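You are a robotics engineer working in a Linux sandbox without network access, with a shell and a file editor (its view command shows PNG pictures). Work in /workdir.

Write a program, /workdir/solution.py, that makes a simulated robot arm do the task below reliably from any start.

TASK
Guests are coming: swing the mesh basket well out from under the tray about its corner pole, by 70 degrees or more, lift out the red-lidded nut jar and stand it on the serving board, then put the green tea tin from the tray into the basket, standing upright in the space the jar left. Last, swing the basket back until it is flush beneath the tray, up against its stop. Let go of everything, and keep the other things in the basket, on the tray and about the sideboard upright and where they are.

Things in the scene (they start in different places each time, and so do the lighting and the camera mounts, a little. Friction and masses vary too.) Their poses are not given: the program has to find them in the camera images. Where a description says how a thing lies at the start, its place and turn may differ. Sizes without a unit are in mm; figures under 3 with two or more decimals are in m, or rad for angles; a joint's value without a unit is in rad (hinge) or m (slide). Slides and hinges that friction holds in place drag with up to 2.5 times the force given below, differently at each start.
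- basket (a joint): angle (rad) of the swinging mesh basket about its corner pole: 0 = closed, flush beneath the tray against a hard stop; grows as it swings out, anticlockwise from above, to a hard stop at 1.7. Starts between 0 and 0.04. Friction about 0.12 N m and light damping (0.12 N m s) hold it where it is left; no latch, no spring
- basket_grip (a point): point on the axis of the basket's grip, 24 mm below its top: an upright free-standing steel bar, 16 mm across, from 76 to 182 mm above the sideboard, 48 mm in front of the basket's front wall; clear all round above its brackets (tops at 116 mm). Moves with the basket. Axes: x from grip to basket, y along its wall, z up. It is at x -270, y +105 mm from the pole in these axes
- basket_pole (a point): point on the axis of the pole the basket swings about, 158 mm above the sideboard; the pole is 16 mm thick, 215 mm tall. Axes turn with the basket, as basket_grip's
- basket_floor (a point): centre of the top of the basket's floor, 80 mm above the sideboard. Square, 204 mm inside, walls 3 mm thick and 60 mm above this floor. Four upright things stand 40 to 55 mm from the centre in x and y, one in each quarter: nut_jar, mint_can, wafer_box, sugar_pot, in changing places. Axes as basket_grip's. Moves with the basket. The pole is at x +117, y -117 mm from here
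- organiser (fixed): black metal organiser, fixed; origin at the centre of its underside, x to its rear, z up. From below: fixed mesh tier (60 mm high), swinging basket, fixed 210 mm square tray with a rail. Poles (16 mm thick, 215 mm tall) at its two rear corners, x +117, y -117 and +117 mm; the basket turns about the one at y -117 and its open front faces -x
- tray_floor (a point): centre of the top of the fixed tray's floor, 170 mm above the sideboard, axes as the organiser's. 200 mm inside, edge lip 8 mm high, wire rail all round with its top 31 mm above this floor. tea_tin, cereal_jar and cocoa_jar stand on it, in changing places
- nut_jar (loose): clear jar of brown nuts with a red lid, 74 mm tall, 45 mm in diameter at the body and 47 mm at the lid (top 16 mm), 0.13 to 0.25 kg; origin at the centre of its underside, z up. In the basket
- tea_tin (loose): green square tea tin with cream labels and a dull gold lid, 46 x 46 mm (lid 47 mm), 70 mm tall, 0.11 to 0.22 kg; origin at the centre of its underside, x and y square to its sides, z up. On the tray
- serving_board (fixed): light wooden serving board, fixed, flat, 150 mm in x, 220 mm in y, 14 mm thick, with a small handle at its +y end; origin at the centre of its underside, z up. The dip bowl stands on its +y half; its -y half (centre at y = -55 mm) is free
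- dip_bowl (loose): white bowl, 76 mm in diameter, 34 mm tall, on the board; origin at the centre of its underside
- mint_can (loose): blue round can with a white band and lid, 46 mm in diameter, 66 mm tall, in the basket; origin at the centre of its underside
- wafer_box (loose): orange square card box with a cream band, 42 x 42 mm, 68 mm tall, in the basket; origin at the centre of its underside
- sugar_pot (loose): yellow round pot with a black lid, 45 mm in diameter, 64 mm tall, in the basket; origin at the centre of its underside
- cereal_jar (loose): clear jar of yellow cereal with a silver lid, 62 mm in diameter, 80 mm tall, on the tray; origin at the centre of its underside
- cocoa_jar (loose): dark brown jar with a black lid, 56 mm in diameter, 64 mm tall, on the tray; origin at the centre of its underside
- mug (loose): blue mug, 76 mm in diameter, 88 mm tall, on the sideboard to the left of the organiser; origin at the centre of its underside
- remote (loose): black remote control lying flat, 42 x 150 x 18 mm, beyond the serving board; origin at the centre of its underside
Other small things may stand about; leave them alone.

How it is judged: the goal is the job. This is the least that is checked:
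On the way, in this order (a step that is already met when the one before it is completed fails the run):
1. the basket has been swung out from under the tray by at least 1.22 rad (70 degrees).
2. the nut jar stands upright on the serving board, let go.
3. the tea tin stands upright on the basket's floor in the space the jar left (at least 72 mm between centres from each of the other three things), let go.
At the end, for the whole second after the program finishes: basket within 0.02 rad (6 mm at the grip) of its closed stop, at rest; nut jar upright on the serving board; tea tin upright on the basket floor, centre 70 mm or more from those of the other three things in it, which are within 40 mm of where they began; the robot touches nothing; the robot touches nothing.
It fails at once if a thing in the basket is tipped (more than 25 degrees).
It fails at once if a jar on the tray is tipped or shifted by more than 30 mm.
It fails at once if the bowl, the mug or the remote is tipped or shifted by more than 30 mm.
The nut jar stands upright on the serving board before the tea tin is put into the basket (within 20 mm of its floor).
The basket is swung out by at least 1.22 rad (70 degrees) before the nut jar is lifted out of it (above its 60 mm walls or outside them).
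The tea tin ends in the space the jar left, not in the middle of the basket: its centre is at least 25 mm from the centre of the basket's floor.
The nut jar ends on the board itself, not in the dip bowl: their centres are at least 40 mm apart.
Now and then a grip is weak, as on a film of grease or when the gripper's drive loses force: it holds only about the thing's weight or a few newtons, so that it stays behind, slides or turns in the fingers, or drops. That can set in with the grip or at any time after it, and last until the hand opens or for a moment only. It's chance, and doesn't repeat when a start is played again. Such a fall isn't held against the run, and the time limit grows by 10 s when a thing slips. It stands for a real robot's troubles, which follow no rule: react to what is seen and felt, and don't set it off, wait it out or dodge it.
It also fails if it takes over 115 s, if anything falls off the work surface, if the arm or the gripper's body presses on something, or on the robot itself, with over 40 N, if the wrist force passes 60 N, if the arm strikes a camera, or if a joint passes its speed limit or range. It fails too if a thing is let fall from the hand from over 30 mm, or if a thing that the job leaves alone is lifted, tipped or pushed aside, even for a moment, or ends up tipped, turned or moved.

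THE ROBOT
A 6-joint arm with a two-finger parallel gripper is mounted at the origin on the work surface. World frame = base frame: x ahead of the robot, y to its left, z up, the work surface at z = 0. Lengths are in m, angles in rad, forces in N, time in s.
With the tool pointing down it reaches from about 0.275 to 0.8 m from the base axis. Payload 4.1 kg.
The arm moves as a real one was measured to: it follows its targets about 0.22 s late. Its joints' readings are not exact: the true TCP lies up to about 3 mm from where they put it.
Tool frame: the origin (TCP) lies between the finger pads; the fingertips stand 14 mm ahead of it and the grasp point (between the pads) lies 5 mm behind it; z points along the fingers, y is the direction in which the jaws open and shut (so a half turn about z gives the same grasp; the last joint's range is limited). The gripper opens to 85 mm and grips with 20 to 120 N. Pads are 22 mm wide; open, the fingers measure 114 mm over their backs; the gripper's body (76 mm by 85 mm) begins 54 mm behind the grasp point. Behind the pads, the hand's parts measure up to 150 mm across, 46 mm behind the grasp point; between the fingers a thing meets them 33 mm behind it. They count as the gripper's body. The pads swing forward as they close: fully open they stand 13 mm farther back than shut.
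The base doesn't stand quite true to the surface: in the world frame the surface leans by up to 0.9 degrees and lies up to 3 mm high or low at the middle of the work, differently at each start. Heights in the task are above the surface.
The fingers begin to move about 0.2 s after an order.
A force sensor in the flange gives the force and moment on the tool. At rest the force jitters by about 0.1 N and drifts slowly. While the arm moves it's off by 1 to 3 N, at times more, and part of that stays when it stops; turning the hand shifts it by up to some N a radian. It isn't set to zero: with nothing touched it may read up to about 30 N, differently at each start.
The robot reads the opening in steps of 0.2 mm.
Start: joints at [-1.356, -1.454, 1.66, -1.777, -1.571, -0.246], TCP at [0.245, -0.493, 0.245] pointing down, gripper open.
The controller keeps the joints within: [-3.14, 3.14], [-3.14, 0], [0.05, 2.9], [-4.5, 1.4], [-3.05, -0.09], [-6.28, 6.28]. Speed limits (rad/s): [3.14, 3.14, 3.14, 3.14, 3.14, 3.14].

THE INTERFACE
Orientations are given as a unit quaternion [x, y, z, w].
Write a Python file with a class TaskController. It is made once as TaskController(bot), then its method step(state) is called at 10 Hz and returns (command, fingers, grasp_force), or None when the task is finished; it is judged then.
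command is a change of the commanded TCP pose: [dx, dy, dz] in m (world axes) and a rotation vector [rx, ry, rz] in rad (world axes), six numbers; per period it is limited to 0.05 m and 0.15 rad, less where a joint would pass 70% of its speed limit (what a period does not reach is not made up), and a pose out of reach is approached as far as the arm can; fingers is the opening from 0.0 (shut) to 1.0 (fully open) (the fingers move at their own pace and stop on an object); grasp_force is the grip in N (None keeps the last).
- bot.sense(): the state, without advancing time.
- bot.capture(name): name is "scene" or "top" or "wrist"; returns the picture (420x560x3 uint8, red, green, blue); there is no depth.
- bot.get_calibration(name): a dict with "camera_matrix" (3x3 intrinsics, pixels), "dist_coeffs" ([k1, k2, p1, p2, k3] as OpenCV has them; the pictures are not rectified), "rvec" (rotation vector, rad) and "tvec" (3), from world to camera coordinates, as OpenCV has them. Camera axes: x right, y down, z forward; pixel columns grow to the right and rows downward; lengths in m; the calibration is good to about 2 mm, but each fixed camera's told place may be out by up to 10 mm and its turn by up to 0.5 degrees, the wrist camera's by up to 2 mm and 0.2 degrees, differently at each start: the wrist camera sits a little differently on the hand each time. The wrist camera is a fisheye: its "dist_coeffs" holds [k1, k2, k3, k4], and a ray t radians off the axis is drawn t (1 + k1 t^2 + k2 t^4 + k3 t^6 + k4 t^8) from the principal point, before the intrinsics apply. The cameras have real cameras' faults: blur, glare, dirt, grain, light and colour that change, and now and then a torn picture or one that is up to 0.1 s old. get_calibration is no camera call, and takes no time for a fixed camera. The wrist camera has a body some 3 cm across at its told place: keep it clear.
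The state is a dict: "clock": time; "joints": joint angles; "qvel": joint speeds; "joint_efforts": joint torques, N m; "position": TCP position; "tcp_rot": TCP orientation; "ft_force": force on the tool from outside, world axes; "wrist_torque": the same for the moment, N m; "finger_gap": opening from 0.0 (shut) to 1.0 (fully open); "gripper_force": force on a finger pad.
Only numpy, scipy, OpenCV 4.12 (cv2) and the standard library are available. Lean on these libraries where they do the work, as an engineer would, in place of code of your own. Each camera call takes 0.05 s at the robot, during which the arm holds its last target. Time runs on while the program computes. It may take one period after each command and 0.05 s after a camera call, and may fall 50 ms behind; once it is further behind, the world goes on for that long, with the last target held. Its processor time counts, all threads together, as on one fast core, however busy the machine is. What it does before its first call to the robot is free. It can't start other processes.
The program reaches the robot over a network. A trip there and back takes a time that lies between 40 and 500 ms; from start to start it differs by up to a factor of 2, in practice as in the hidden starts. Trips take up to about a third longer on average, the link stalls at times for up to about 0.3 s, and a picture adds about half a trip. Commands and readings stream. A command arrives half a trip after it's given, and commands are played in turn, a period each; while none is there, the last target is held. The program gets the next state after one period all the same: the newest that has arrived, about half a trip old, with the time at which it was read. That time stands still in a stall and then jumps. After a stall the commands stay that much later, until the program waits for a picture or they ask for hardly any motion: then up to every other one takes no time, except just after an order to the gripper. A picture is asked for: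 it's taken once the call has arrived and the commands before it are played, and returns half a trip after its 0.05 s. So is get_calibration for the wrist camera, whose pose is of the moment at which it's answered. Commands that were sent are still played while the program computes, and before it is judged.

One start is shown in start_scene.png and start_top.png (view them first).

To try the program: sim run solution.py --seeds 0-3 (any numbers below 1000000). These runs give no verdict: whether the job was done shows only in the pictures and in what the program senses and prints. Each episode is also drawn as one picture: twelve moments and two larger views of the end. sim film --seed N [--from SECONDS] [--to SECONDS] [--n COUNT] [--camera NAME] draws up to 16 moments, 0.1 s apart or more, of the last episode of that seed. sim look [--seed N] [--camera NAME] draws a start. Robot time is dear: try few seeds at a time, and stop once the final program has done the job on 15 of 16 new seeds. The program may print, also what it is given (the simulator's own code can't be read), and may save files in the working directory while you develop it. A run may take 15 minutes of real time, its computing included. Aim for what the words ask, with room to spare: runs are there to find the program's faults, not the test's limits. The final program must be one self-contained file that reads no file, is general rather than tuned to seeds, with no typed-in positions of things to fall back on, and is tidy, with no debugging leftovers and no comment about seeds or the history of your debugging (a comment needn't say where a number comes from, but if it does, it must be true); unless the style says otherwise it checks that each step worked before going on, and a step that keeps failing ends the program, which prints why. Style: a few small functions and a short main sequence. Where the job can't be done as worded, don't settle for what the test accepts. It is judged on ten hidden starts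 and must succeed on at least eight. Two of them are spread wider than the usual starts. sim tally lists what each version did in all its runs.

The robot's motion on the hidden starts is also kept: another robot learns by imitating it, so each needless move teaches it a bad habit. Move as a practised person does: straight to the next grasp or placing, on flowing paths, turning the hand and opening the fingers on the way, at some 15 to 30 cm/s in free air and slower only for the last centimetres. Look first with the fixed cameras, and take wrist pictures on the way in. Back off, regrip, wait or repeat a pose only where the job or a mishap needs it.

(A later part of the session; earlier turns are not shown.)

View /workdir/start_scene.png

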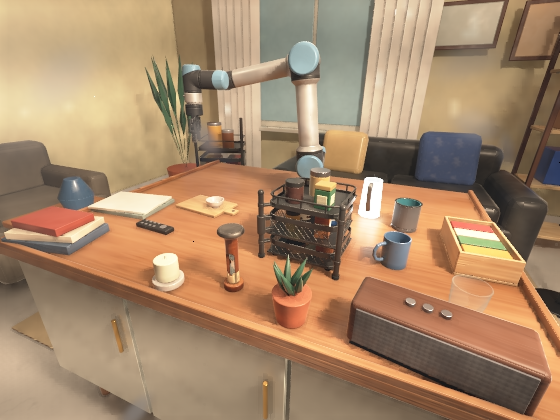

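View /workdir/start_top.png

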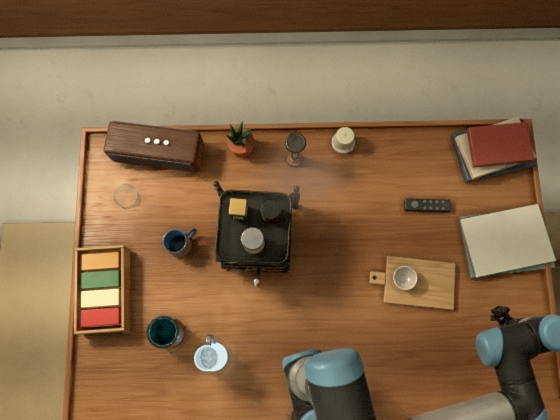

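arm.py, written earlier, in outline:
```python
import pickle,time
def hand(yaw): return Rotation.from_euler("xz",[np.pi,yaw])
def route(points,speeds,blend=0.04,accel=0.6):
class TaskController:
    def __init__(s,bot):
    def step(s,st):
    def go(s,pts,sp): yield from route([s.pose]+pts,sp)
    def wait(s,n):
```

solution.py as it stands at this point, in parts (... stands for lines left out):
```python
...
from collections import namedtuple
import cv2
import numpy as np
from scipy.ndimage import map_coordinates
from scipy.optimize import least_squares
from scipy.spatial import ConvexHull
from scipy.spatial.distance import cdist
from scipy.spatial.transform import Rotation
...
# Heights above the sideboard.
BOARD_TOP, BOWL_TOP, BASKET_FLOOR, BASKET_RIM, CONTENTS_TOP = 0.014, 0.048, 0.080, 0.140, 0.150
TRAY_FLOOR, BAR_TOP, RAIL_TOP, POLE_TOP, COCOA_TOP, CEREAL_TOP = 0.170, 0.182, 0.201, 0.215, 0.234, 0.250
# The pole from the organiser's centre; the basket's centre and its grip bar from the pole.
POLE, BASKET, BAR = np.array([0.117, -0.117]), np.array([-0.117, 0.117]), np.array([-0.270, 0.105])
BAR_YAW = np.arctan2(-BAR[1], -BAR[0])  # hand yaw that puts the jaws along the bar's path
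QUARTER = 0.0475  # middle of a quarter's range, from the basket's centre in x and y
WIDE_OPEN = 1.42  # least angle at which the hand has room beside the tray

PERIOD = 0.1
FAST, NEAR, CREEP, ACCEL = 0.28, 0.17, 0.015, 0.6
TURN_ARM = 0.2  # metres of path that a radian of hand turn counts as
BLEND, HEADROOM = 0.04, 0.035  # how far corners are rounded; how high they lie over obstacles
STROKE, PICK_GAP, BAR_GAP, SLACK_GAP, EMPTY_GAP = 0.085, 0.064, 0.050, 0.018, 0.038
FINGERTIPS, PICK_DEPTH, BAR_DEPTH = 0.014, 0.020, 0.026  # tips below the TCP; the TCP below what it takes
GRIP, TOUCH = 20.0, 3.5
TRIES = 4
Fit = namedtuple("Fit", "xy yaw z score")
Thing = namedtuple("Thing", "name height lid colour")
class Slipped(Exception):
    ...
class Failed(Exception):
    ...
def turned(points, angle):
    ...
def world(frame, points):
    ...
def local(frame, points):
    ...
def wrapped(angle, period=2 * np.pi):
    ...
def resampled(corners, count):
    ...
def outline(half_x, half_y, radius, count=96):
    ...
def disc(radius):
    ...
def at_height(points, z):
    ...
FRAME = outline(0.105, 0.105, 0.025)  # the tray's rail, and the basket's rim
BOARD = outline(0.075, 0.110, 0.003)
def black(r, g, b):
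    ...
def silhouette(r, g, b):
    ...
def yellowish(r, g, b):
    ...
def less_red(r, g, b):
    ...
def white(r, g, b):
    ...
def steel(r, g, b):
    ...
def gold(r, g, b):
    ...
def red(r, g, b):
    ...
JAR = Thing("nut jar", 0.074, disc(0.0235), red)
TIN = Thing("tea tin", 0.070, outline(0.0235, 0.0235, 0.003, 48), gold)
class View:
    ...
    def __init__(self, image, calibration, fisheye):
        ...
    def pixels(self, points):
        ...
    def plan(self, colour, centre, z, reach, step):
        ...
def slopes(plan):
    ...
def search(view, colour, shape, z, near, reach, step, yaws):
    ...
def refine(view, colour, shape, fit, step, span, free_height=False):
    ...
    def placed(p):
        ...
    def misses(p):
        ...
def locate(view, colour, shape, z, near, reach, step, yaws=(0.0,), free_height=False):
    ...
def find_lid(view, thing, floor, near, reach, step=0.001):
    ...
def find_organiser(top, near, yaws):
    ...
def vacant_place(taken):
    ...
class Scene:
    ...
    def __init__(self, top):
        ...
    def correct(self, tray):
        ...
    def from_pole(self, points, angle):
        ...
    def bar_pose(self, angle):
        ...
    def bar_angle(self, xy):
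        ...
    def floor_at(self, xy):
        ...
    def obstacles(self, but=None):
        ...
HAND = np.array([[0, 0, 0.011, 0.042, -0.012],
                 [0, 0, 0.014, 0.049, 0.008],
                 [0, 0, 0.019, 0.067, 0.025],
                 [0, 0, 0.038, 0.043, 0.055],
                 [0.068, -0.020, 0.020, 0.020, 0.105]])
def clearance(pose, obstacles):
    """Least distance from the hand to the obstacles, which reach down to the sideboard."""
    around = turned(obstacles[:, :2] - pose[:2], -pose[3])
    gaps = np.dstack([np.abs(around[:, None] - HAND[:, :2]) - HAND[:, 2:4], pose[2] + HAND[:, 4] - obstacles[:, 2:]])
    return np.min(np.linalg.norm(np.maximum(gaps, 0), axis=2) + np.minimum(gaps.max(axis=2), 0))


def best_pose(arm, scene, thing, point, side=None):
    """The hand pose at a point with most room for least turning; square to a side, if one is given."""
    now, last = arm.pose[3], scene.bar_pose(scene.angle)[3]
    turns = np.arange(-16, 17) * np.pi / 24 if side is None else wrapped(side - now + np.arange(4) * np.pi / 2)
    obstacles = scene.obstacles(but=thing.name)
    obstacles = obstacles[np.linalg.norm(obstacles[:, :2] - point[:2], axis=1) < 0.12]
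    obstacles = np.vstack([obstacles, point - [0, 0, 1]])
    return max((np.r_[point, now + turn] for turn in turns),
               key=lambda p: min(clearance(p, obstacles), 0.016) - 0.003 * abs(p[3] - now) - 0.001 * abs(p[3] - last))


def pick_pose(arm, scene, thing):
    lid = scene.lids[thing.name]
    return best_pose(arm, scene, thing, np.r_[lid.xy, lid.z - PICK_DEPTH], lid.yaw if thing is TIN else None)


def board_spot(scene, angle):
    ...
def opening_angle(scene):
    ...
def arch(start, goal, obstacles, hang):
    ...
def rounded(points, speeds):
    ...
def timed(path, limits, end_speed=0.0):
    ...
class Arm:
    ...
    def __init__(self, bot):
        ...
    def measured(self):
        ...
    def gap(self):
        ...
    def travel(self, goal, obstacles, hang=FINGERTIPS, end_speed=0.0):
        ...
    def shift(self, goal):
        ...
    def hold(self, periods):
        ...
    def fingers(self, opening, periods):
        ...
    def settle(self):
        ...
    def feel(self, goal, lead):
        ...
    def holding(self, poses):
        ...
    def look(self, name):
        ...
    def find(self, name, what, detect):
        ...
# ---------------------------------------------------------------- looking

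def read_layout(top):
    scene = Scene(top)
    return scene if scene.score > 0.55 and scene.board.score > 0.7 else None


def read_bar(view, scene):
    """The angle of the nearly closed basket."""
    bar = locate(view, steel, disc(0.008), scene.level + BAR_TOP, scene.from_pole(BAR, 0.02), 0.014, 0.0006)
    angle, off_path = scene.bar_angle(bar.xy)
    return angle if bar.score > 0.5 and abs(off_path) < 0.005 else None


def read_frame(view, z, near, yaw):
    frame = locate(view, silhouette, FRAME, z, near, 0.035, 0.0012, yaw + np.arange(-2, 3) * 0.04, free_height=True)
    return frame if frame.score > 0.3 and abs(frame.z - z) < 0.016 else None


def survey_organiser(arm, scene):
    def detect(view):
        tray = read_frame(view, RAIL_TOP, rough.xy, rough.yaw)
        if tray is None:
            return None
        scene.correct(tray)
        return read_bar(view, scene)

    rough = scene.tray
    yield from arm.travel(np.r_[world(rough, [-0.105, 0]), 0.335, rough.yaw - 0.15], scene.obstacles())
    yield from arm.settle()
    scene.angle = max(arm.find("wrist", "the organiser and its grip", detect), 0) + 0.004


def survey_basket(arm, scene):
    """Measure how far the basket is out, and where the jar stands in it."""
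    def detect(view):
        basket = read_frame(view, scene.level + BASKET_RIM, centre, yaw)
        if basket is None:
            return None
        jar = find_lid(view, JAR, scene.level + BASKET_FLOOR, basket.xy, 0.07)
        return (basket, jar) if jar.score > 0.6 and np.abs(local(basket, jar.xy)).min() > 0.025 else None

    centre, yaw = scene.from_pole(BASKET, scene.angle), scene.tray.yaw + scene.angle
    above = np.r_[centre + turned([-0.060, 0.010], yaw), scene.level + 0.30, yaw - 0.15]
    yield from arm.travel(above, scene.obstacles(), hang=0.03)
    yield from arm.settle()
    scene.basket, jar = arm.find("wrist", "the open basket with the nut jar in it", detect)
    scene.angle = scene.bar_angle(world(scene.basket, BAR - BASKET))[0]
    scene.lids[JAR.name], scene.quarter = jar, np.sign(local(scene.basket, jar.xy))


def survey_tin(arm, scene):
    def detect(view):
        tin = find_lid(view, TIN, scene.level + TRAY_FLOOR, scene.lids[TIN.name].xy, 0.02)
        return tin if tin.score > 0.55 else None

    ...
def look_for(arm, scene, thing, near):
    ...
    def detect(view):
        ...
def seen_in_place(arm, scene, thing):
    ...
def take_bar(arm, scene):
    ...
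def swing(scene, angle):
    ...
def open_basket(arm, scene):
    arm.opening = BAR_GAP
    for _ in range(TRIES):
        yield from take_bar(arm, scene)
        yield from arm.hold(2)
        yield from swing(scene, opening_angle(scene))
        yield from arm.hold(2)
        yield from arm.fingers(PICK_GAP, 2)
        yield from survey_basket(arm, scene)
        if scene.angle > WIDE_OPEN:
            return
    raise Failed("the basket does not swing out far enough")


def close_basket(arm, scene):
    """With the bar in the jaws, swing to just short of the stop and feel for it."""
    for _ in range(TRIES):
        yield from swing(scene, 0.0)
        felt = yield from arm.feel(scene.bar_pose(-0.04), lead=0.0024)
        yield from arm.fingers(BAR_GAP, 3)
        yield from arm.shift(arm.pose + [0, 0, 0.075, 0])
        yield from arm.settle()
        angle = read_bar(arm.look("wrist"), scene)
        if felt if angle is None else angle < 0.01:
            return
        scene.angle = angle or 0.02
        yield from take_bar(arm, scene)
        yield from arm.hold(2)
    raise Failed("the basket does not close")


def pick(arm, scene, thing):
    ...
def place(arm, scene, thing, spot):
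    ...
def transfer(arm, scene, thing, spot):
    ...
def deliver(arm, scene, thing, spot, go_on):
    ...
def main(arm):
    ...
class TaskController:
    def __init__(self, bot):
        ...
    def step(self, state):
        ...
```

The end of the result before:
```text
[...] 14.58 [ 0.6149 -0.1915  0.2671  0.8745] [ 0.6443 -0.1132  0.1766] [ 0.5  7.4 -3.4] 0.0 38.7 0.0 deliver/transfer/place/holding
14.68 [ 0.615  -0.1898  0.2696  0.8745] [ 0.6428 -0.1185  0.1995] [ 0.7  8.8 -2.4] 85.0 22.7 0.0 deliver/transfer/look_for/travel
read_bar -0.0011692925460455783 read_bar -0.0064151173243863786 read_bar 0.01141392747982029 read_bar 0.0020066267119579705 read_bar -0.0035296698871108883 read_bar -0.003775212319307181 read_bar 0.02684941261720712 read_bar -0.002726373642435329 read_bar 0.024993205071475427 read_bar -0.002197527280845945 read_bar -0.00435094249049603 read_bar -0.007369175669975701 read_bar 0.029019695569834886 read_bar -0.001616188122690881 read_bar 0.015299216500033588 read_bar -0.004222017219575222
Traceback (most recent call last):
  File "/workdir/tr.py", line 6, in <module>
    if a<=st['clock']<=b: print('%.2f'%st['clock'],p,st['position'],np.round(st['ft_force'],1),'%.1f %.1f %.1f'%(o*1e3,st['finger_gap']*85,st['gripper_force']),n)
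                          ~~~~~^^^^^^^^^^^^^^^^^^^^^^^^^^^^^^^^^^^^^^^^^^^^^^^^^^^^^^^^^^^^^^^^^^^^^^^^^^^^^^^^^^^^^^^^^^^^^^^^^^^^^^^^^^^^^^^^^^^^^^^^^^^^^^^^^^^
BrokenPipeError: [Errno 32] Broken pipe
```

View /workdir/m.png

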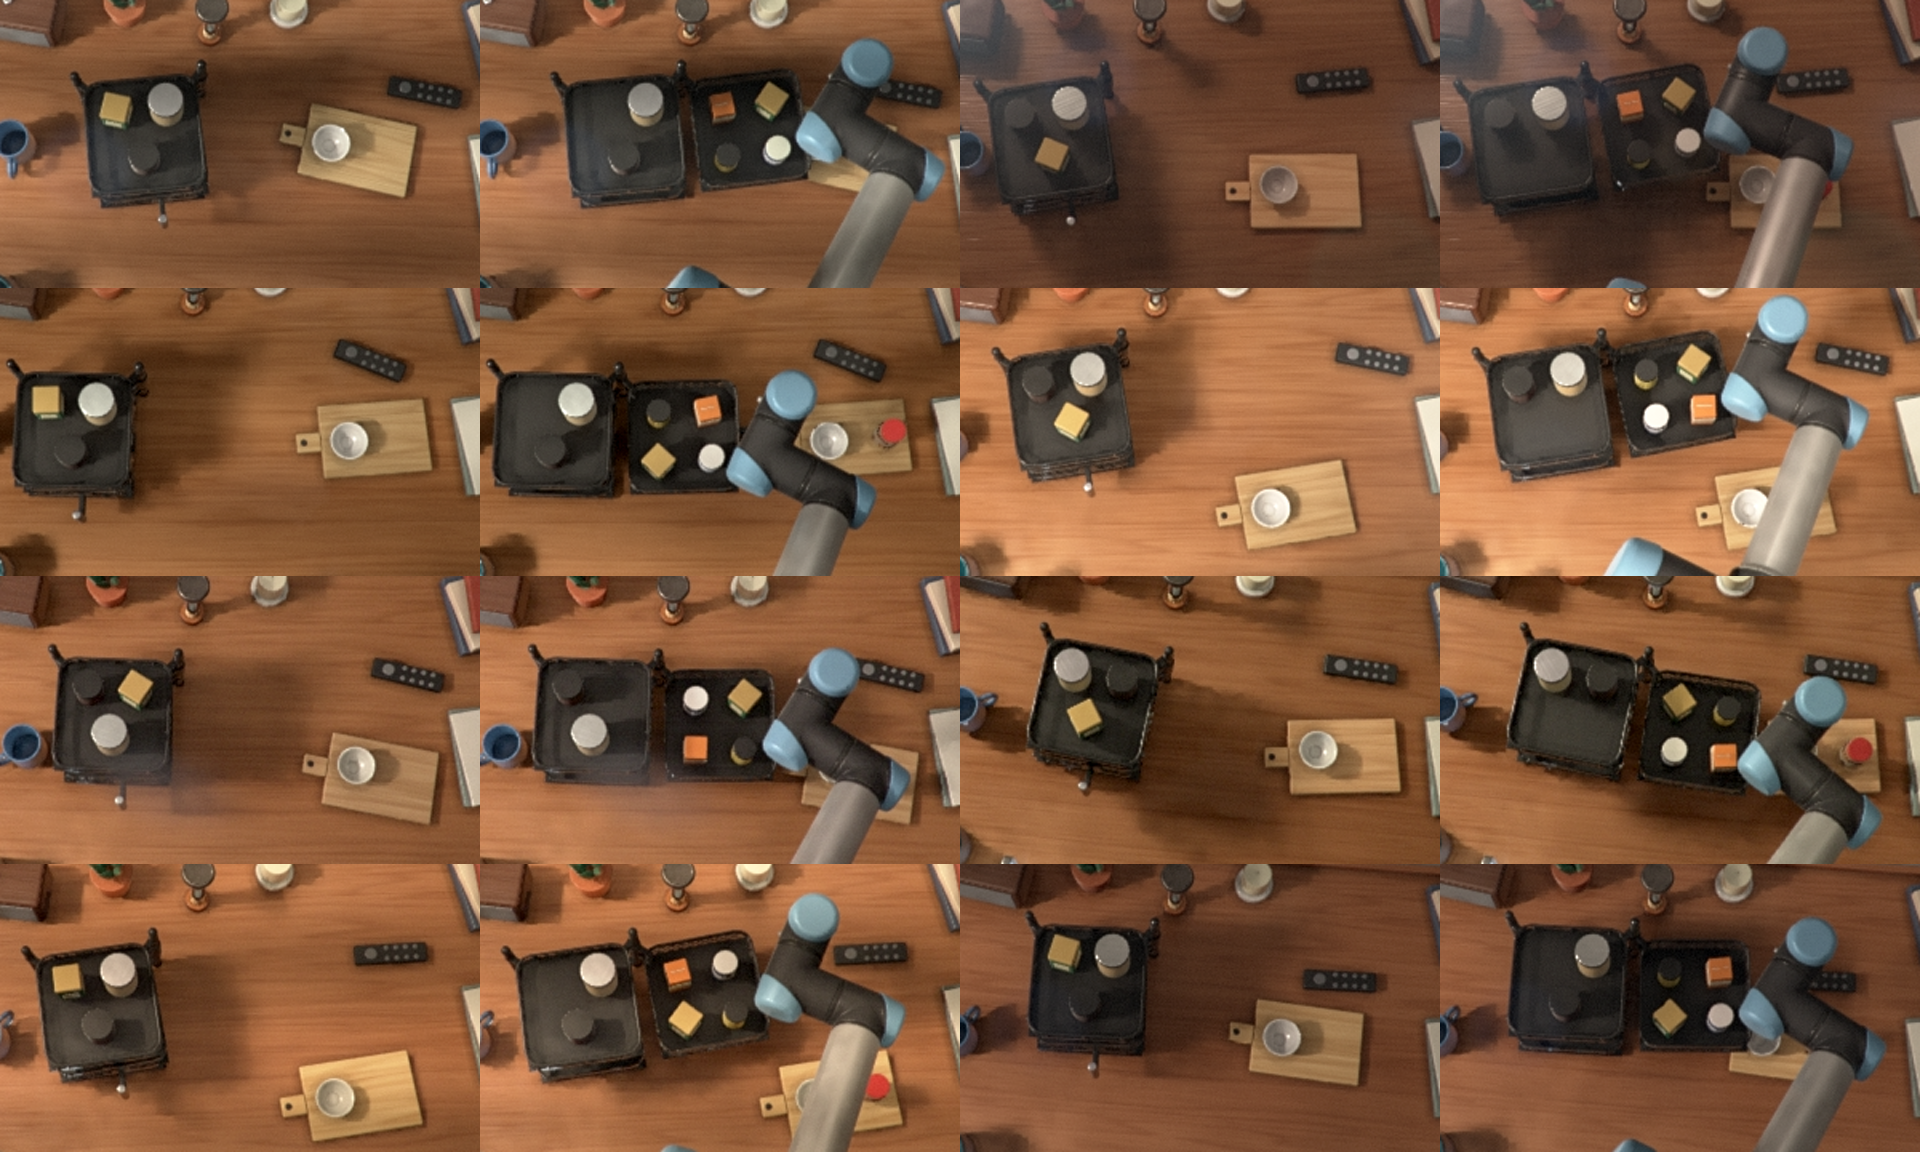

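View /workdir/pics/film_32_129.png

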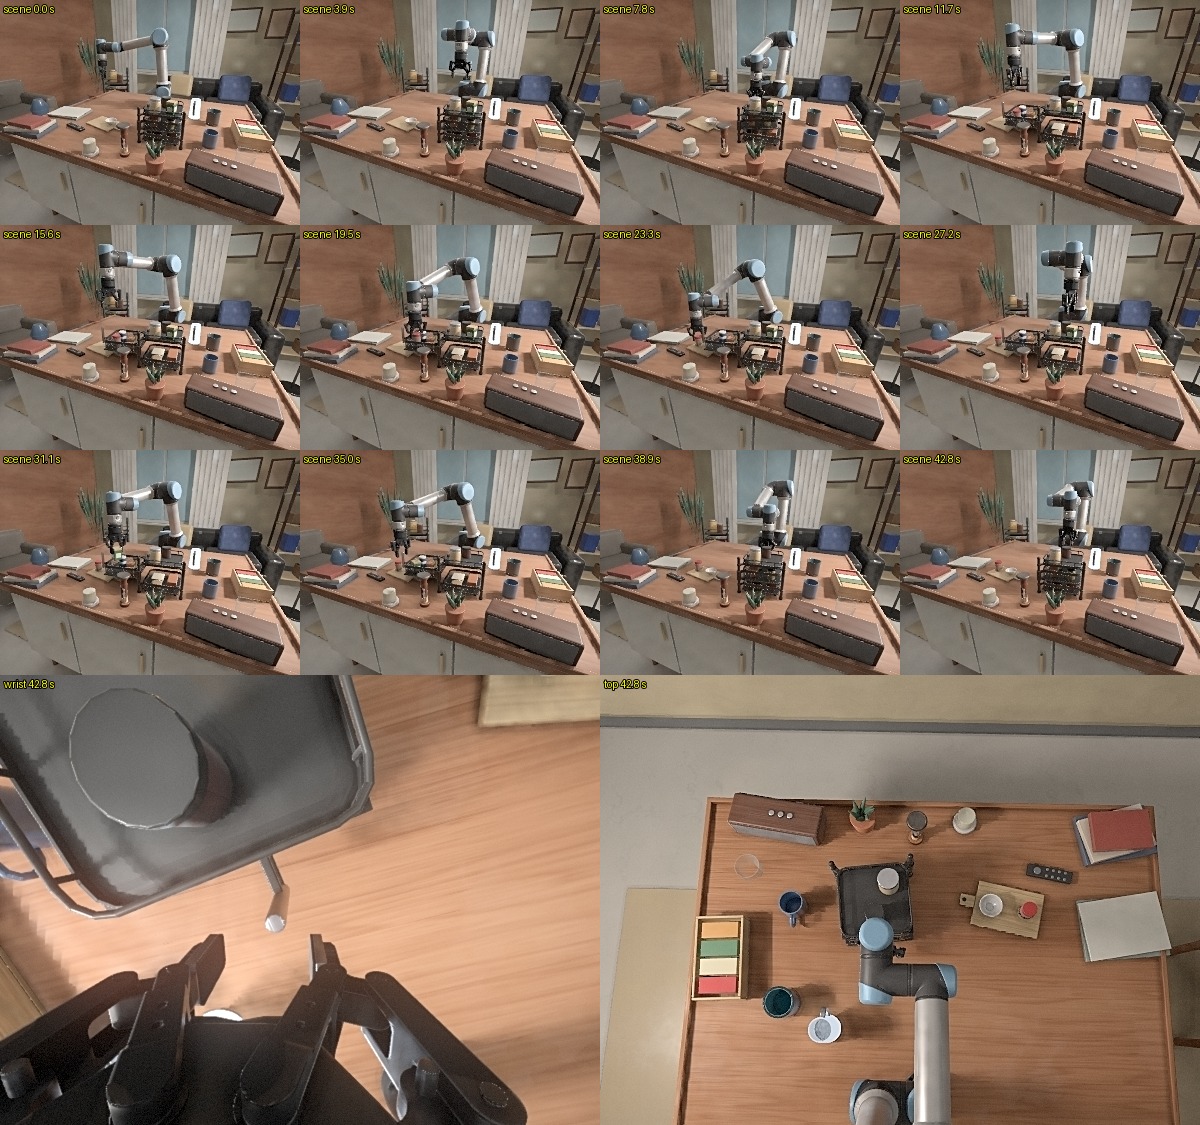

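```bash
cd /workdir; python3 - <<'E'
s=open('solution.py').read()
def rep(a,b):
    global s
    assert a in s,a; s=s.replace(a,b)
def between(a,b,new):
    global s
    i=s.index(a); j=s.index(b,i); s=s[:i]+new+s[j:]
between('    obstacles = obstacles[np.linalg.norm','def pick_pose','''    poses = [np.r_[point, now + turn] for turn in turns]
    room = np.array([clearance(pose, obstacles) for pose in poses])
    if room.max() < -0.004:
        raise Failed(f"the hand has no room at the {thing.name}'s place")
    return poses[np.argmax(np.minimum(room, 0.016) - 0.003 * np.abs(turns) - 0.001 * np.abs(now + turns - last))]


''')
rep('''    around = turned(obstacles[:, :2] - pose[:2], -pose[3])
''','''    around = turned(obstacles[:, :2] - pose[:2], -pose[3])
''')
between('def survey_organiser','def survey_basket','''def survey_organiser(arm, scene):
    """Measure the organiser's place, and how far the basket stands ajar."""
    def detect(view):
        tray = read_frame(view, RAIL_TOP, rough.xy, rough.yaw)
        return None if tray is None else (tray, view)

    rough = scene.tray
    yield from arm.travel(np.r_[world(rough, [-0.105, 0]), 0.335, rough.yaw - 0.15], scene.obstacles())
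    yield from arm.settle()
    tray, view = arm.find("wrist", "the organiser", detect)
    scene.correct(tray)
    scene.angle = max(read_bar(view, scene, otherwise=AJAR), 0) + 0.004


''')
between('def read_bar','def read_frame','''def read_bar(view, scene, otherwise):
    """The angle of the nearly closed basket, from the top of its bar."""
    bar = locate(view, steel, disc(0.008), scene.level + BAR_TOP, scene.from_pole(BAR, AJAR), 0.014, 0.0006)
    angle, off_path = scene.bar_angle(bar.xy)
    return angle if bar.score > 0.5 and abs(off_path) < 0.005 else otherwise


''')
between('        angle = read_bar(arm.look','        yield from take_bar','''        scene.angle = read_bar(arm.look("wrist"), scene, otherwise=0.0 if felt else AJAR)
        if scene.angle < CLOSED:
            return
''')
rep("WIDE_OPEN = 1.42  # least angle at which the hand has room beside the tray","CLOSED, AJAR, WIDE_OPEN = 0.01, 0.02, 1.42  # basket angles")
rep("scene.score > 0.55 and","scene.score > 0.45 and")
rep("scene.lids[TIN.name].xy, 0.02)","scene.lids[TIN.name].xy, 0.03)")
open('solution.py','w').write(s)
E
cat solution.py; awk 'length>120' solution.py; wc -l solution.py
```

```text
"""Swing the basket out, move the nut jar to the board and the tea tin into its place, swing it back.

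The top camera gives the rough layout and the wrist camera the exact places, both by fitting known
outlines. Every action is a generator of hand poses (x, y, z, yaw), one per control period.
"""
from collections import namedtuple

import cv2
import numpy as np
from scipy.ndimage import map_coordinates
from scipy.optimize import least_squares
from scipy.spatial import ConvexHull
from scipy.spatial.distance import cdist
from scipy.spatial.transform import Rotation

cv2.setNumThreads(1)

# Heights above the sideboard.
BOARD_TOP, BOWL_TOP, BASKET_FLOOR, BASKET_RIM, CONTENTS_TOP = 0.014, 0.048, 0.080, 0.140, 0.150
TRAY_FLOOR, BAR_TOP, RAIL_TOP, POLE_TOP, COCOA_TOP, CEREAL_TOP = 0.170, 0.182, 0.201, 0.215, 0.234, 0.250
# The pole from the organiser's centre; the basket's centre and its grip bar from the pole.
POLE, BASKET, BAR = np.array([0.117, -0.117]), np.array([-0.117, 0.117]), np.array([-0.270, 0.105])
BAR_YAW = np.arctan2(-BAR[1], -BAR[0])  # hand yaw that puts the jaws along the bar's path
QUARTER = 0.0475  # middle of a quarter's range, from the basket's centre in x and y
CLOSED, AJAR, WIDE_OPEN = 0.01, 0.02, 1.42  # basket angles

PERIOD = 0.1
FAST, NEAR, CREEP, ACCEL = 0.28, 0.17, 0.015, 0.6
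TURN_ARM = 0.2  # metres of path that a radian of hand turn counts as
BLEND, HEADROOM = 0.04, 0.035  # how far corners are rounded; how high they lie over obstacles
STROKE, PICK_GAP, BAR_GAP, SLACK_GAP, EMPTY_GAP = 0.085, 0.064, 0.050, 0.018, 0.038
FINGERTIPS, PICK_DEPTH, BAR_DEPTH = 0.014, 0.020, 0.026  # tips below the TCP; the TCP below what it takes
GRIP, TOUCH = 20.0, 3.5
TRIES = 4

Fit = namedtuple("Fit", "xy yaw z score")
Thing = namedtuple("Thing", "name height lid colour")


class Slipped(Exception):
    """The hand has lost what it carried."""


class Failed(Exception):
    """A step did not work and cannot be put right."""


# ---------------------------------------------------------------- geometry

def turned(points, angle):
    c, s = np.cos(angle), np.sin(angle)
    return np.asarray(points) @ np.array([[c, s], [-s, c]])


def world(frame, points):
    return frame.xy + turned(points, frame.yaw)


def local(frame, points):
    return turned(np.asarray(points) - frame.xy, -frame.yaw)


def wrapped(angle, period=2 * np.pi):
    return (angle + period / 2) % period - period / 2


def resampled(corners, count):
    """Evenly spaced points round a polygon."""
    loop = np.vstack([corners, corners[:1]])
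    s = np.r_[0, np.cumsum(np.linalg.norm(np.diff(loop, axis=0), axis=1))]
    return np.column_stack([np.interp(np.linspace(0, s[-1], count, endpoint=False), s, c) for c in loop.T])


def outline(half_x, half_y, radius, count=96):
    """Points, anticlockwise, round a rectangle with rounded corners."""
    a = (np.arange(64) + 0.5) * np.pi / 32
    d = np.c_[np.cos(a), np.sin(a)]
    return resampled(np.sign(d) * [half_x - radius, half_y - radius] + radius * d, count)


def disc(radius):
    return outline(radius, radius, radius, 48)


def at_height(points, z):
    return np.c_[points, np.full(len(points), z)]


FRAME = outline(0.105, 0.105, 0.025)  # the tray's rail, and the basket's rim
BOARD = outline(0.075, 0.110, 0.003)


# ---------------------------------------------------------------- vision

def black(r, g, b):
    return -np.log(np.maximum(r - 0.7 * b, 0) + 15)


def silhouette(r, g, b):
    """Darkness, with the gaps under the tray's rail filled in."""
    filled = cv2.morphologyEx(r, cv2.MORPH_OPEN, cv2.getStructuringElement(cv2.MORPH_ELLIPSE, (17, 17)))
    return -2 * filled / np.percentile(r[::4, ::4], 70)


def yellowish(r, g, b):
    return 4 * (g - b) / (np.maximum(r - b, 0) + 15)


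def less_red(r, g, b):
    return 6 * np.log((g + 15) / (r + 15))


def white(r, g, b):
    return np.log(b + 15)


def steel(r, g, b):
    return 3 * np.log(b + 15) - 2 * np.log(r + 15)


def gold(r, g, b):
    return np.log(np.maximum(np.minimum(r, g) - 0.6 * b, 0) + 25)


def red(r, g, b):
    return np.log((r + 15) / (g + 15))


JAR = Thing("nut jar", 0.074, disc(0.0235), red)
TIN = Thing("tea tin", 0.070, outline(0.0235, 0.0235, 0.003, 48), gold)


class View:
    """A picture with the pose of its camera."""

    def __init__(self, image, calibration, fisheye):
        self.image = image.astype(np.float32)
        self.project = cv2.fisheye.projectPoints if fisheye else cv2.projectPoints
        self.camera = [np.array(calibration[k], float) for k in ("rvec", "tvec", "camera_matrix", "dist_coeffs")]
        self.eye = -Rotation.from_rotvec(self.camera[0]).inv().apply(self.camera[1])

    def pixels(self, points):
        uv = self.project(np.ascontiguousarray(points).reshape(-1, 1, 3), *self.camera)[0]
        return uv.reshape(points.shape[:-1] + (2,)).astype(np.float32)

    def plan(self, colour, centre, z, reach, step):
        """The picture's colour measure on a square grid in the level plane at height z."""
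        cells = int(reach / step / 2) + 2
        ticks = (np.arange(cells) - (cells - 1) / 2) * 4 * step
        x, y = np.meshgrid(centre[0] + ticks, centre[1] + ticks)
        uv = cv2.resize(self.pixels(np.dstack([x, y, np.full_like(x, z)])), None, fx=4, fy=4)
        shrink = np.median(np.linalg.norm(np.diff(uv, axis=0), axis=2))
        image = cv2.GaussianBlur(self.image, (0, 0), max(0.4 * float(shrink), 0.5))
        return cv2.remap(colour(*cv2.split(image)), uv, None, cv2.INTER_LINEAR, borderValue=np.nan)


def slopes(plan):
    plan = cv2.GaussianBlur(plan, (5, 5), 0.9)
    return np.nan_to_num(np.dstack([cv2.Sobel(plan, -1, 1, 0), cv2.Sobel(plan, -1, 0, 1)]) / 8)


def search(view, colour, shape, z, near, reach, step, yaws):
    """Where the shape's outline best matches edges at which the colour measure rises inwards."""
    half = int(np.linalg.norm(shape, axis=1).max() / step) + 3
    edges = slopes(view.plan(colour, near, z, reach + half * step, step))
    edges /= np.hypot(np.linalg.norm(edges, axis=2, keepdims=True), 0.04)
    fits = []
    for yaw in yaws:
        mask = np.zeros((2 * half + 1,) * 2, np.float32)
        cv2.fillPoly(mask, [np.int32((turned(shape, yaw) / step + half) * 16)], 1, shift=4)
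        pattern = slopes(mask)
        pattern /= np.linalg.norm(pattern, axis=2).sum()
        _, score, _, at = cv2.minMaxLoc(cv2.matchTemplate(edges, pattern, cv2.TM_CCORR))
        fits.append(Fit(near + (np.array(at) + half - (len(edges) - 1) / 2) * step, yaw, z, score))
    return max(fits, key=lambda fit: fit.score)


def refine(view, colour, shape, fit, step, span, free_height=False):
    """Snap an outline to the edges within span of it. The score is the share of it that lies on one."""
    size = np.linalg.norm(shape, axis=1).max()
    edges = slopes(view.plan(colour, fit.xy, fit.z, size + 2 * span, step))
    inward = turned(np.roll(shape, -1, 0) - np.roll(shape, 1, 0), fit.yaw + np.pi / 2)
    inward /= np.linalg.norm(inward, axis=1, keepdims=True)

    def placed(p):
        return turned(shape, fit.yaw + p[2] / size) * (1 + p[3] / size) + p[:2]

    def misses(p):
        return np.sum((placed(p) - found) * inward, axis=1) / step

    p = np.zeros(4)
    stiffness = np.array([0.1, 0.1, 0.1, 0.1 if free_height else 2]) / step
    for reach in (span, 0.6 * span, 2.5 * step):
        across = placed(p)[:, None] + np.arange(-reach, reach, step / 4)[:, None] * inward[:, None]
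        cells = (across / step + (len(edges) - 1) / 2).T[::-1]
        rise = sum(map_coordinates(edges[..., k], cells, order=1) * inward[:, k] for k in (0, 1))
        found, weight = across[np.arange(len(shape)), rise.argmax(0)], np.clip(rise.max(0) / 0.04, 0, 1)
        p = least_squares(lambda q: np.r_[weight * misses(q), stiffness * q], p, loss="cauchy",
                          f_scale=max(0.15 * reach / step, 0.7), x_scale=step, max_nfev=15).x
    scale = 1 + p[3] / size if free_height else 1
    point = view.eye + (np.r_[fit.xy + p[:2], fit.z] - view.eye) / scale
    return Fit(point[:2], fit.yaw + p[2] / size, point[2], np.mean(weight * (np.abs(misses(p)) < 1.5)))


def locate(view, colour, shape, z, near, reach, step, yaws=(0.0,), free_height=False):
    rough = search(view, colour, shape, z, near, reach, 2 * step, yaws)
    return refine(view, colour, shape, rough, step, (9 if free_height else 4) * step, free_height)


def find_lid(view, thing, floor, near, reach, step=0.001):
    yaws = np.arange(8) * np.pi / 16 if thing is TIN else (0.0,)
    return locate(view, thing.colour, thing.lid, floor + thing.height, near, reach, step, yaws)


def find_organiser(top, near, yaws):
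    """From above, the lower tiers show beside the tray, so the outline is that of top and foot together."""
    rough = search(top, black, FRAME, RAIL_TOP, near, 0.35, 0.006, yaws)
    eye = turned(top.eye[:2] - rough.xy, -rough.yaw)
    both = np.vstack([FRAME, FRAME + (eye - FRAME) * RAIL_TOP / top.eye[2]])
    return refine(top, black, resampled(both[ConvexHull(both).vertices], 96), rough, 0.003, 0.015)


# ---------------------------------------------------------------- the scene

def vacant_place(taken):
    """The cocoa jar is black on black, so it is taken to be where the tray's other things leave most room."""
    grid = np.mgrid[-1:1:9j, -1:1:9j].reshape(2, -1).T * 0.045
    return grid[cdist(grid, taken).min(axis=1).argmax()]


class Scene:
    """What is known of the layout, in the robot's frame."""

    def __init__(self, top):
        axis = Rotation.from_rotvec(top.camera[0]).as_matrix()[2]
        middle = (top.eye - axis * top.eye[2] / axis[2])[:2]
        yaws = np.arange(-0.5, 0.51, 0.1)
        self.tray = find_organiser(top, middle, yaws)
        self.board = max((locate(top, hue, BOARD, BOARD_TOP, middle, 0.50, 0.003, yaws)
                          for hue in (yellowish, less_red)), key=lambda fit: fit.score)
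        self.cereal = locate(top, white, disc(0.031), CEREAL_TOP, self.tray.xy, 0.08, 0.002)
        self.lids = {TIN.name: find_lid(top, TIN, TRAY_FLOOR, self.tray.xy, 0.08, 0.002)}
        self.score = min(fit.score for fit in (self.tray, self.board, self.cereal, self.lids[TIN.name]))
        self.cocoa = vacant_place(local(self.tray, [self.cereal.xy, self.lids[TIN.name].xy]))
        self.top_error = np.zeros(2)  # where the top camera sees a thing, less where it is
        self.level = 0.0  # height of the sideboard under the organiser
        self.angle = 0.0
        self.basket = None  # the open basket's rim
        self.quarter = None  # signs of the jar's place in the basket

    def correct(self, tray):
        """Take the wrist camera's fit of the tray, and move all that the top camera saw along with it."""
        shift = tray.xy - self.tray.xy
        self.board, self.cereal, self.lids[TIN.name] = (
            fit._replace(xy=fit.xy + shift) for fit in (self.board, self.cereal, self.lids[TIN.name]))
        self.tray, self.level, self.top_error = tray, tray.z - RAIL_TOP, self.top_error - shift

    def from_pole(self, points, angle):
        """World place of points that turn with the basket."""
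        return world(self.tray, POLE + turned(points, angle))

    def bar_pose(self, angle):
        return np.r_[self.from_pole(BAR, angle), self.level + BAR_TOP - BAR_DEPTH, self.tray.yaw + angle + BAR_YAW]

    def bar_angle(self, xy):
        """The basket's angle if its bar is at xy, and how far xy lies off the bar's path."""
        x, y = turned(local(self.tray, xy) - POLE, -np.arctan2(BAR[1], BAR[0]))
        return np.arctan2(y, x), np.hypot(x, y) - np.linalg.norm(BAR)

    def floor_at(self, xy):
        """Height of the surface that the jar or the tin stands on at xy; None on the basket's other things."""
        if np.abs(local(self.tray, xy)).max() < 0.1:
            return TRAY_FLOOR
        if np.abs(inside := local(self.basket, xy)).max() < 0.1:
            return BASKET_FLOOR if np.all(inside * self.quarter > -0.015) else None
        return BOARD_TOP if np.all(np.abs(local(self.board, xy)) < BOARD.max(axis=0)) else 0.0

    def obstacles(self, but=None):
        """Points on the top edges of what the hand must keep clear of."""
        parts = [(world(self.tray, FRAME), RAIL_TOP), (self.cereal.xy + disc(0.031), CEREAL_TOP),
                 (world(self.tray, np.vstack([POLE + disc(0.012), np.abs(POLE) + disc(0.012)])), POLE_TOP),
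                 (world(self.tray, self.cocoa + disc(0.036)), COCOA_TOP),
                 (self.from_pole(BAR + disc(0.008), self.angle), BAR_TOP),
                 (world(self.board, [0, 0.055] + disc(0.048)), BOWL_TOP)]
        parts += [(lid.xy + disc(0.026), lid.z - self.level) for name, lid in self.lids.items() if name != but]
        if self.basket is not None:
            parts.append((world(self.basket, 0.97 * FRAME), BASKET_RIM))
            parts += [(world(self.basket, QUARTER * self.quarter * flip + outline(0.031, 0.031, 0.012, 32)),
                       CONTENTS_TOP) for flip in ([1, -1], [-1, 1], [-1, -1])]
        return np.vstack([at_height(points, top + self.level) for points, top in parts])


# ---------------------------------------------------------------- planning

# Boxes round the hand at PICK_GAP, in its own axes: centre x, y; half sizes x, y; underside above the TCP.
HAND = np.array([[0, 0, 0.011, 0.042, -0.012],
                 [0, 0, 0.014, 0.049, 0.008],
                 [0, 0, 0.019, 0.067, 0.025],
                 [0, 0, 0.038, 0.043, 0.055],
                 [0.068, -0.020, 0.020, 0.020, 0.105]])


def clearance(pose, obstacles):
    """Least distance from the hand to the obstacles, which reach down to the sideboard."""
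    around = turned(obstacles[:, :2] - pose[:2], -pose[3])
    gaps = np.dstack([np.abs(around[:, None] - HAND[:, :2]) - HAND[:, 2:4], pose[2] + HAND[:, 4] - obstacles[:, 2:]])
    return np.min(np.linalg.norm(np.maximum(gaps, 0), axis=2) + np.minimum(gaps.max(axis=2), 0))


def best_pose(arm, scene, thing, point, side=None):
    """The hand pose at a point with most room for least turning; square to a side, if one is given."""
    now, last = arm.pose[3], scene.bar_pose(scene.angle)[3]
    turns = np.arange(-16, 17) * np.pi / 24 if side is None else wrapped(side - now + np.arange(4) * np.pi / 2)
    obstacles = scene.obstacles(but=thing.name)
    poses = [np.r_[point, now + turn] for turn in turns]
    room = np.array([clearance(pose, obstacles) for pose in poses])
    if room.max() < -0.004:
        raise Failed(f"the hand has no room at the {thing.name}'s place")
    return poses[np.argmax(np.minimum(room, 0.016) - 0.003 * np.abs(turns) - 0.001 * np.abs(now + turns - last))]


def pick_pose(arm, scene, thing):
    lid = scene.lids[thing.name]
    return best_pose(arm, scene, thing, np.r_[lid.xy, lid.z - PICK_DEPTH], lid.yaw if thing is TIN else None)


def board_spot(scene, angle):
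    """A place on the board's free half, out of the basket's sweep, and the room to spare there."""
    grid = np.mgrid[-0.036:0.037:0.009, -0.073:-0.036:0.009].reshape(2, -1).T
< truncated lines 330-340 >
...+ 0.05 * a)


def arch(start, goal, obstacles, hang):
    """Corners of the lowest arch between two poses for a hand with something hanging below its TCP."""
    share = np.linspace(0, 1, 16)
    line = start + share[:, None] * (goal - start)
    distance = cdist(line[:, :2], obstacles[:, :2])
    over = np.select([distance < 0.055, distance < 0.085], [hang + HEADROOM, HEADROOM / 2], -1)
    line[:, 2] = np.maximum(line[:, 2], (obstacles[:, 2] + over).max(axis=1))
    hull = ConvexHull(np.vstack([np.c_[share, line[:, 2]], [[0, -1], [1, -1]]])).vertices
    corners = [line[i] for i in sorted(hull) if i < len(line)]
    return [c for c in corners if min(np.abs(c - start).max(), np.abs(c - goal).max()) > 0.003] + [goal]


def rounded(points, speeds):
    """A polyline with its corners rounded, and the speed limit on each of its new segments."""
    path, limits = [points[0]], []
    for before, corner, after, v0, v1 in zip(points, points[1:], points[2:], speeds, speeds[1:]):
        ends = [corner + (p - corner) * min(0.5, BLEND / (np.linalg.norm((p - corner)[:3]) + 1e-9))
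                for p in (before, after)]
        t = np.linspace(0, 1, 7)[:, None]
        path += list((1 - t) ** 2 * ends[0] + 2 * t * (1 - t) * corner + t ** 2 * ends[1])
        limits += [v0] + list(np.linspace(v0, v1, 6))
    return np.array(path + [points[-1]]), np.array(limits + [speeds[-1]])


def timed(path, limits, end_speed=0.0):
    """One pose per period along a path, within the speed limits and ACCEL."""
    lengths = np.linalg.norm(np.diff(path, axis=0) * [1, 1, 1, TURN_ARM], axis=1) + 1e-9
    s = np.r_[0, np.cumsum(lengths)]
    u = np.linspace(0, s[-1], 200)
    cap = limits[np.clip(np.searchsorted(s, u) - 1, 0, len(limits) - 1)].astype(float)
    cap[0], cap[-1] = 0, end_speed
    v = np.sqrt(np.min(cap ** 2 + 2 * ACCEL * np.abs(u[:, None] - u), axis=1))
    t = np.r_[0, np.cumsum(2 * u[1] / (v[1:] + v[:-1]))]
    at = np.interp(np.linspace(0, t[-1], int(t[-1] / PERIOD) + 2)[1:], t, u)
    return np.column_stack([np.interp(at, s, c) for c in path.T])


# ---------------------------------------------------------------- the arm

class Arm:
    """The hand, pointing down. Its pose is the one last commanded."""

    def __init__(self, bot):
        self.bot, self.state = bot, bot.sense()
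        self.pose = np.zeros(4)
        self.pose = self.measured()
        self.opening = STROKE
        self.lens = bot.get_calibration("wrist")
        camera = Rotation.from_rotvec(self.lens["rvec"])
        self.mount = (camera * Rotation.from_quat(self.state["tcp_rot"]),
                      camera.apply(self.state["position"]) + self.lens["tvec"])

    def measured(self):
        x, y, _ = Rotation.from_quat(self.state["tcp_rot"]).apply([1, 0, 0])
        return np.r_[self.state["position"], self.pose[3] + wrapped(np.arctan2(y, x) - self.pose[3])]

    def gap(self):
        return self.state["finger_gap"] * STROKE

    def travel(self, goal, obstacles, hang=FINGERTIPS, end_speed=0.0):
        """Over the obstacles to a goal, slower on the way straight down to it."""
        points = np.array([self.pose, *arch(self.pose, goal, obstacles, hang)])
        speeds = [NEAR if step[2] < -3 * np.hypot(*step[:2]) else FAST for step in np.diff(points, axis=0)]
        yield from timed(*rounded(points, speeds), end_speed)

    def shift(self, goal):
        yield from timed(np.array([self.pose, goal]), np.array([NEAR]))

    def hold(self, periods):
        yield from [self.pose] * periods

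    def fingers(self, opening, periods):
        """Order an opening, and give the fingers a head start on the arm."""
        self.opening = opening
        yield from self.hold(periods)

    def settle(self):
        """Wait for the arm to arrive, and make up any motion that its limits have cut off."""
        for _ in range(TRIES):
            deadline = self.state["clock"] + 1.8
            while self.state["clock"] < deadline:
                if np.linalg.norm((self.measured() - self.pose) * [1, 1, 1, TURN_ARM]) < 0.003:
                    return
                yield self.pose
            goal, self.pose = self.pose, self.measured()
            yield from self.shift(goal)
        raise Failed("the arm does not reach its goal")

    def feel(self, goal, lead):
        """Creep towards a goal until something resists, and ease the push. Returns whether anything did.

        The command stays within lead of the last reading, which bounds the push however late that is.
        """
        start, length = self.pose, np.linalg.norm((goal - self.pose)[:3])
        heading = (goal - start) / length
        sent, free, deadline = 0.0, [], self.state["clock"] + 8
        while self.state["clock"] < deadline:
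            gone = (self.measured() - start)[:3] @ heading[:3]
            push = -self.state["ft_force"] @ heading[:3]
            if gone < -0.001 or not free:
                free.append(push)
            if push > np.median(free[-4:]) + (TOUCH if gone > -0.001 else 3 * TOUCH):
                yield start + max(gone, sent - lead) * heading
                return True
            if gone > length - 0.0005:
                break
            sent = np.clip(gone + lead, sent, min(sent + CREEP * PERIOD, length))
            yield start + sent * heading
        return False

    def holding(self, poses):
        for pose in poses:
            if self.gap() < EMPTY_GAP:
                raise Slipped
            yield pose

    def look(self, name):
        image = self.bot.capture(name)
        if name != "wrist":
            return View(image, self.bot.get_calibration(name), False)
        self.state = self.bot.sense()
        camera = self.mount[0] * Rotation.from_quat(self.state["tcp_rot"]).inv()
        pose = dict(rvec=camera.as_rotvec(), tvec=self.mount[1] - camera.apply(self.state["position"]))
        return View(image, {**self.lens, **pose}, True)

    def find(self, name, what, detect):
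        """Take pictures until detect makes something of one."""
        for _ in range(TRIES):
            found = detect(self.look(name))
            if found is not None:
                return found
        raise Failed(f"the {name} camera does not find {what}")


# ---------------------------------------------------------------- looking

def read_layout(top):
    scene = Scene(top)
    return scene if scene.score > 0.45 and scene.board.score > 0.7 else None


def read_bar(view, scene, otherwise):
    """The angle of the nearly closed basket, from the top of its bar."""
    bar = locate(view, steel, disc(0.008), scene.level + BAR_TOP, scene.from_pole(BAR, AJAR), 0.014, 0.0006)
    angle, off_path = scene.bar_angle(bar.xy)
    return angle if bar.score > 0.5 and abs(off_path) < 0.005 else otherwise


def read_frame(view, z, near, yaw):
    frame = locate(view, silhouette, FRAME, z, near, 0.035, 0.0012, yaw + np.arange(-2, 3) * 0.04, free_height=True)
    return frame if frame.score > 0.3 and abs(frame.z - z) < 0.016 else None


def survey_organiser(arm, scene):
    """Measure the organiser's place, and how far the basket stands ajar."""
    def detect(view):
        tray = read_frame(view, RAIL_TOP, rough.xy, rough.yaw)
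        return None if tray is None else (tray, view)

    rough = scene.tray
    yield from arm.travel(np.r_[world(rough, [-0.105, 0]), 0.335, rough.yaw - 0.15], scene.obstacles())
    yield from arm.settle()
    tray, view = arm.find("wrist", "the organiser", detect)
    scene.correct(tray)
    scene.angle = max(read_bar(view, scene, otherwise=AJAR), 0) + 0.004


def survey_basket(arm, scene):
    """Measure how far the basket is out, and where the jar stands in it."""
    def detect(view):
        basket = read_frame(view, scene.level + BASKET_RIM, centre, yaw)
        if basket is None:
            return None
        jar = find_lid(view, JAR, scene.level + BASKET_FLOOR, basket.xy, 0.07)
        return (basket, jar) if jar.score > 0.6 and np.abs(local(basket, jar.xy)).min() > 0.025 else None

    centre, yaw = scene.from_pole(BASKET, scene.angle), scene.tray.yaw + scene.angle
    above = np.r_[centre + turned([-0.060, 0.010], yaw), scene.level + 0.30, yaw - 0.15]
    yield from arm.travel(above, scene.obstacles(), hang=0.03)
    yield from arm.settle()
    scene.basket, jar = arm.find("wrist", "the open basket with the nut jar in it", detect)
    scene.angle = scene.bar_angle(world(scene.basket, BAR - BASKET))[0]
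    scene.lids[JAR.name], scene.quarter = jar, np.sign(local(scene.basket, jar.xy))


def survey_tin(arm, scene):
    def detect(view):
        tin = find_lid(view, TIN, scene.level + TRAY_FLOOR, scene.lids[TIN.name].xy, 0.03)
        return tin if tin.score > 0.55 else None

    pose = pick_pose(arm, scene, TIN)
    yield from arm.travel(pose + np.r_[turned([-0.02, 0], pose[3]), 0.095, 0], scene.obstacles(), hang=0.03)
    yield from arm.settle()
    scene.lids[TIN.name] = arm.find("wrist", "the tea tin", detect)


def look_for(arm, scene, thing, near):
    """Find a thing again after a mishap, standing on whichever surface."""
    def detect(view):
        lids = []
        for floor in (0.0, BOARD_TOP, BASKET_FLOOR, TRAY_FLOOR):
            for at in near + 0.07 * np.mgrid[-1:2, -1:2].reshape(2, -1).T:
                lid = find_lid(view, thing, scene.level + floor, at, 0.04, 0.0015)
                if lid.score > 0.65 and scene.floor_at(lid.xy) == floor:
                    lids.append(lid)
        return max(lids, key=lambda lid: lid.score, default=None)

    arm.opening = STROKE
    yaw = arm.pose[3]
    yield from arm.travel(np.r_[near + turned([-0.04, 0], yaw), scene.level + 0.33, yaw], scene.obstacles(), hang=0.03)
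    yield from arm.settle()
    scene.lids[thing.name] = arm.find("wrist", f"the {thing.name} standing upright", detect)


def seen_in_place(arm, scene, thing):
    """Whether the top camera shows the thing's lid where it was put."""
    put = scene.lids[thing.name]
    near = put.xy + scene.top_error
    lids = (find_lid(arm.look("top"), thing, put.z - thing.height, near, 0.012, 0.002) for _ in range(2))
    return any(lid.score > 0.6 and np.linalg.norm(lid.xy - near) < 0.018 for lid in lids)


# ---------------------------------------------------------------- handling

def take_bar(arm, scene):
    """Bring the jaws round the bar, just slack, so that it can find its own radius between the pads."""
    yield from arm.travel(scene.bar_pose(scene.angle), scene.obstacles(), hang=0.025)
    yield from arm.fingers(SLACK_GAP, 2)


def swing(scene, angle):
    path = np.array([scene.bar_pose(a) for a in np.linspace(scene.angle, angle, 40)])
    yield from timed(path, np.full(len(path) - 1, FAST))
    scene.angle = angle


def open_basket(arm, scene):
    arm.opening = BAR_GAP
    for _ in range(TRIES):
        yield from take_bar(arm, scene)
        yield from arm.hold(2)
        yield from swing(scene, opening_angle(scene))
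        yield from arm.hold(2)
        yield from arm.fingers(PICK_GAP, 2)
        yield from survey_basket(arm, scene)
        if scene.angle > WIDE_OPEN:
            return
    raise Failed("the basket does not swing out far enough")


def close_basket(arm, scene):
    """With the bar in the jaws, swing to just short of the stop and feel for it."""
    for _ in range(TRIES):
        yield from swing(scene, 0.0)
        felt = yield from arm.feel(scene.bar_pose(-0.04), lead=0.0024)
        yield from arm.fingers(BAR_GAP, 3)
        yield from arm.shift(arm.pose + [0, 0, 0.075, 0])
        yield from arm.settle()
        scene.angle = read_bar(arm.look("wrist"), scene, otherwise=0.0 if felt else AJAR)
        if scene.angle < CLOSED:
            return
        yield from take_bar(arm, scene)
        yield from arm.hold(2)
    raise Failed("the basket does not close")


def pick(arm, scene, thing):
    arm.opening = PICK_GAP
    yield from arm.travel(pick_pose(arm, scene, thing), scene.obstacles())
    yield from arm.hold(1)
    yield from arm.fingers(0.0, 4)


def place(arm, scene, thing, spot):
    """Carry the thing to a spot (x, y, height of the surface) and set it down by feel."""
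    hang = thing.height - PICK_DEPTH
    pose = best_pose(arm, scene, thing, spot + [0, 0, hang])
    obstacles = np.vstack([scene.obstacles(but=thing.name), spot + [0, 0, 0.02]])
    yield from arm.holding(arm.travel(pose + [0, 0, 0.005, 0], obstacles, hang, CREEP))
    yield from arm.holding(arm.feel(pose - [0, 0, 0.010, 0], lead=0.0048))
    yield from arm.fingers(PICK_GAP, 3)
    scene.lids[thing.name] = Fit(spot[:2], pose[3], spot[2] + thing.height, 1.0)


def transfer(arm, scene, thing, spot):
    """Bring a thing to a spot, taking it up again wherever it slips from the hand."""
    for _ in range(TRIES):
        lid = scene.lids[thing.name]
        if np.linalg.norm(np.r_[lid.xy, lid.z - thing.height] - spot) < 0.008:
            return
        yield from pick(arm, scene, thing)
        try:
            return (yield from place(arm, scene, thing, spot))
        except Slipped:
            print(f"The {thing.name} slipped from the hand.")
            yield from look_for(arm, scene, thing, arm.measured()[:2])
    raise Failed(f"the {thing.name} keeps slipping")


def deliver(arm, scene, thing, spot, go_on):
    """Transfer a thing and go on to the next stop, from where the top camera can check the result."""
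    for _ in range(TRIES):
        yield from transfer(arm, scene, thing, spot)
        yield from go_on(arm, scene)
        if seen_in_place(arm, scene, thing):
            return
        yield from arm.fingers(STROKE, 3)
        yield from look_for(arm, scene, thing, spot[:2])
        if np.linalg.norm(scene.lids[thing.name].xy - spot[:2]) < 0.008:
            arm.opening = PICK_GAP
            return (yield from go_on(arm, scene))
    raise Failed(f"the {thing.name} does not stay in its place")


def main(arm):
    scene = arm.find("top", "the organiser, the tea tin and the board", read_layout)
    yield from survey_organiser(arm, scene)
    yield from open_basket(arm, scene)
    on_board = np.r_[board_spot(scene, scene.angle)[0], scene.level + BOARD_TOP]
    yield from deliver(arm, scene, JAR, on_board, go_on=survey_tin)
    in_basket = np.r_[world(scene.basket, QUARTER * scene.quarter), scene.level + BASKET_FLOOR]
    yield from deliver(arm, scene, TIN, in_basket, go_on=take_bar)
    yield from close_basket(arm, scene)


class TaskController:
    def __init__(self, bot):
        self.arm = Arm(bot)
        self.poses = main(self.arm)

    def step(self, state):
        arm = self.arm
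        arm.state = state
        try:
            pose = next(self.poses)
        except StopIteration:
            return None
        except Failed as reason:
            print(f"Stopped: {reason}.")
            return None
        change, arm.pose = pose - arm.pose, pose
        return [*change[:3], 0.0, 0.0, change[3]], arm.opening / STROKE, GRIP
684 solution.py
```

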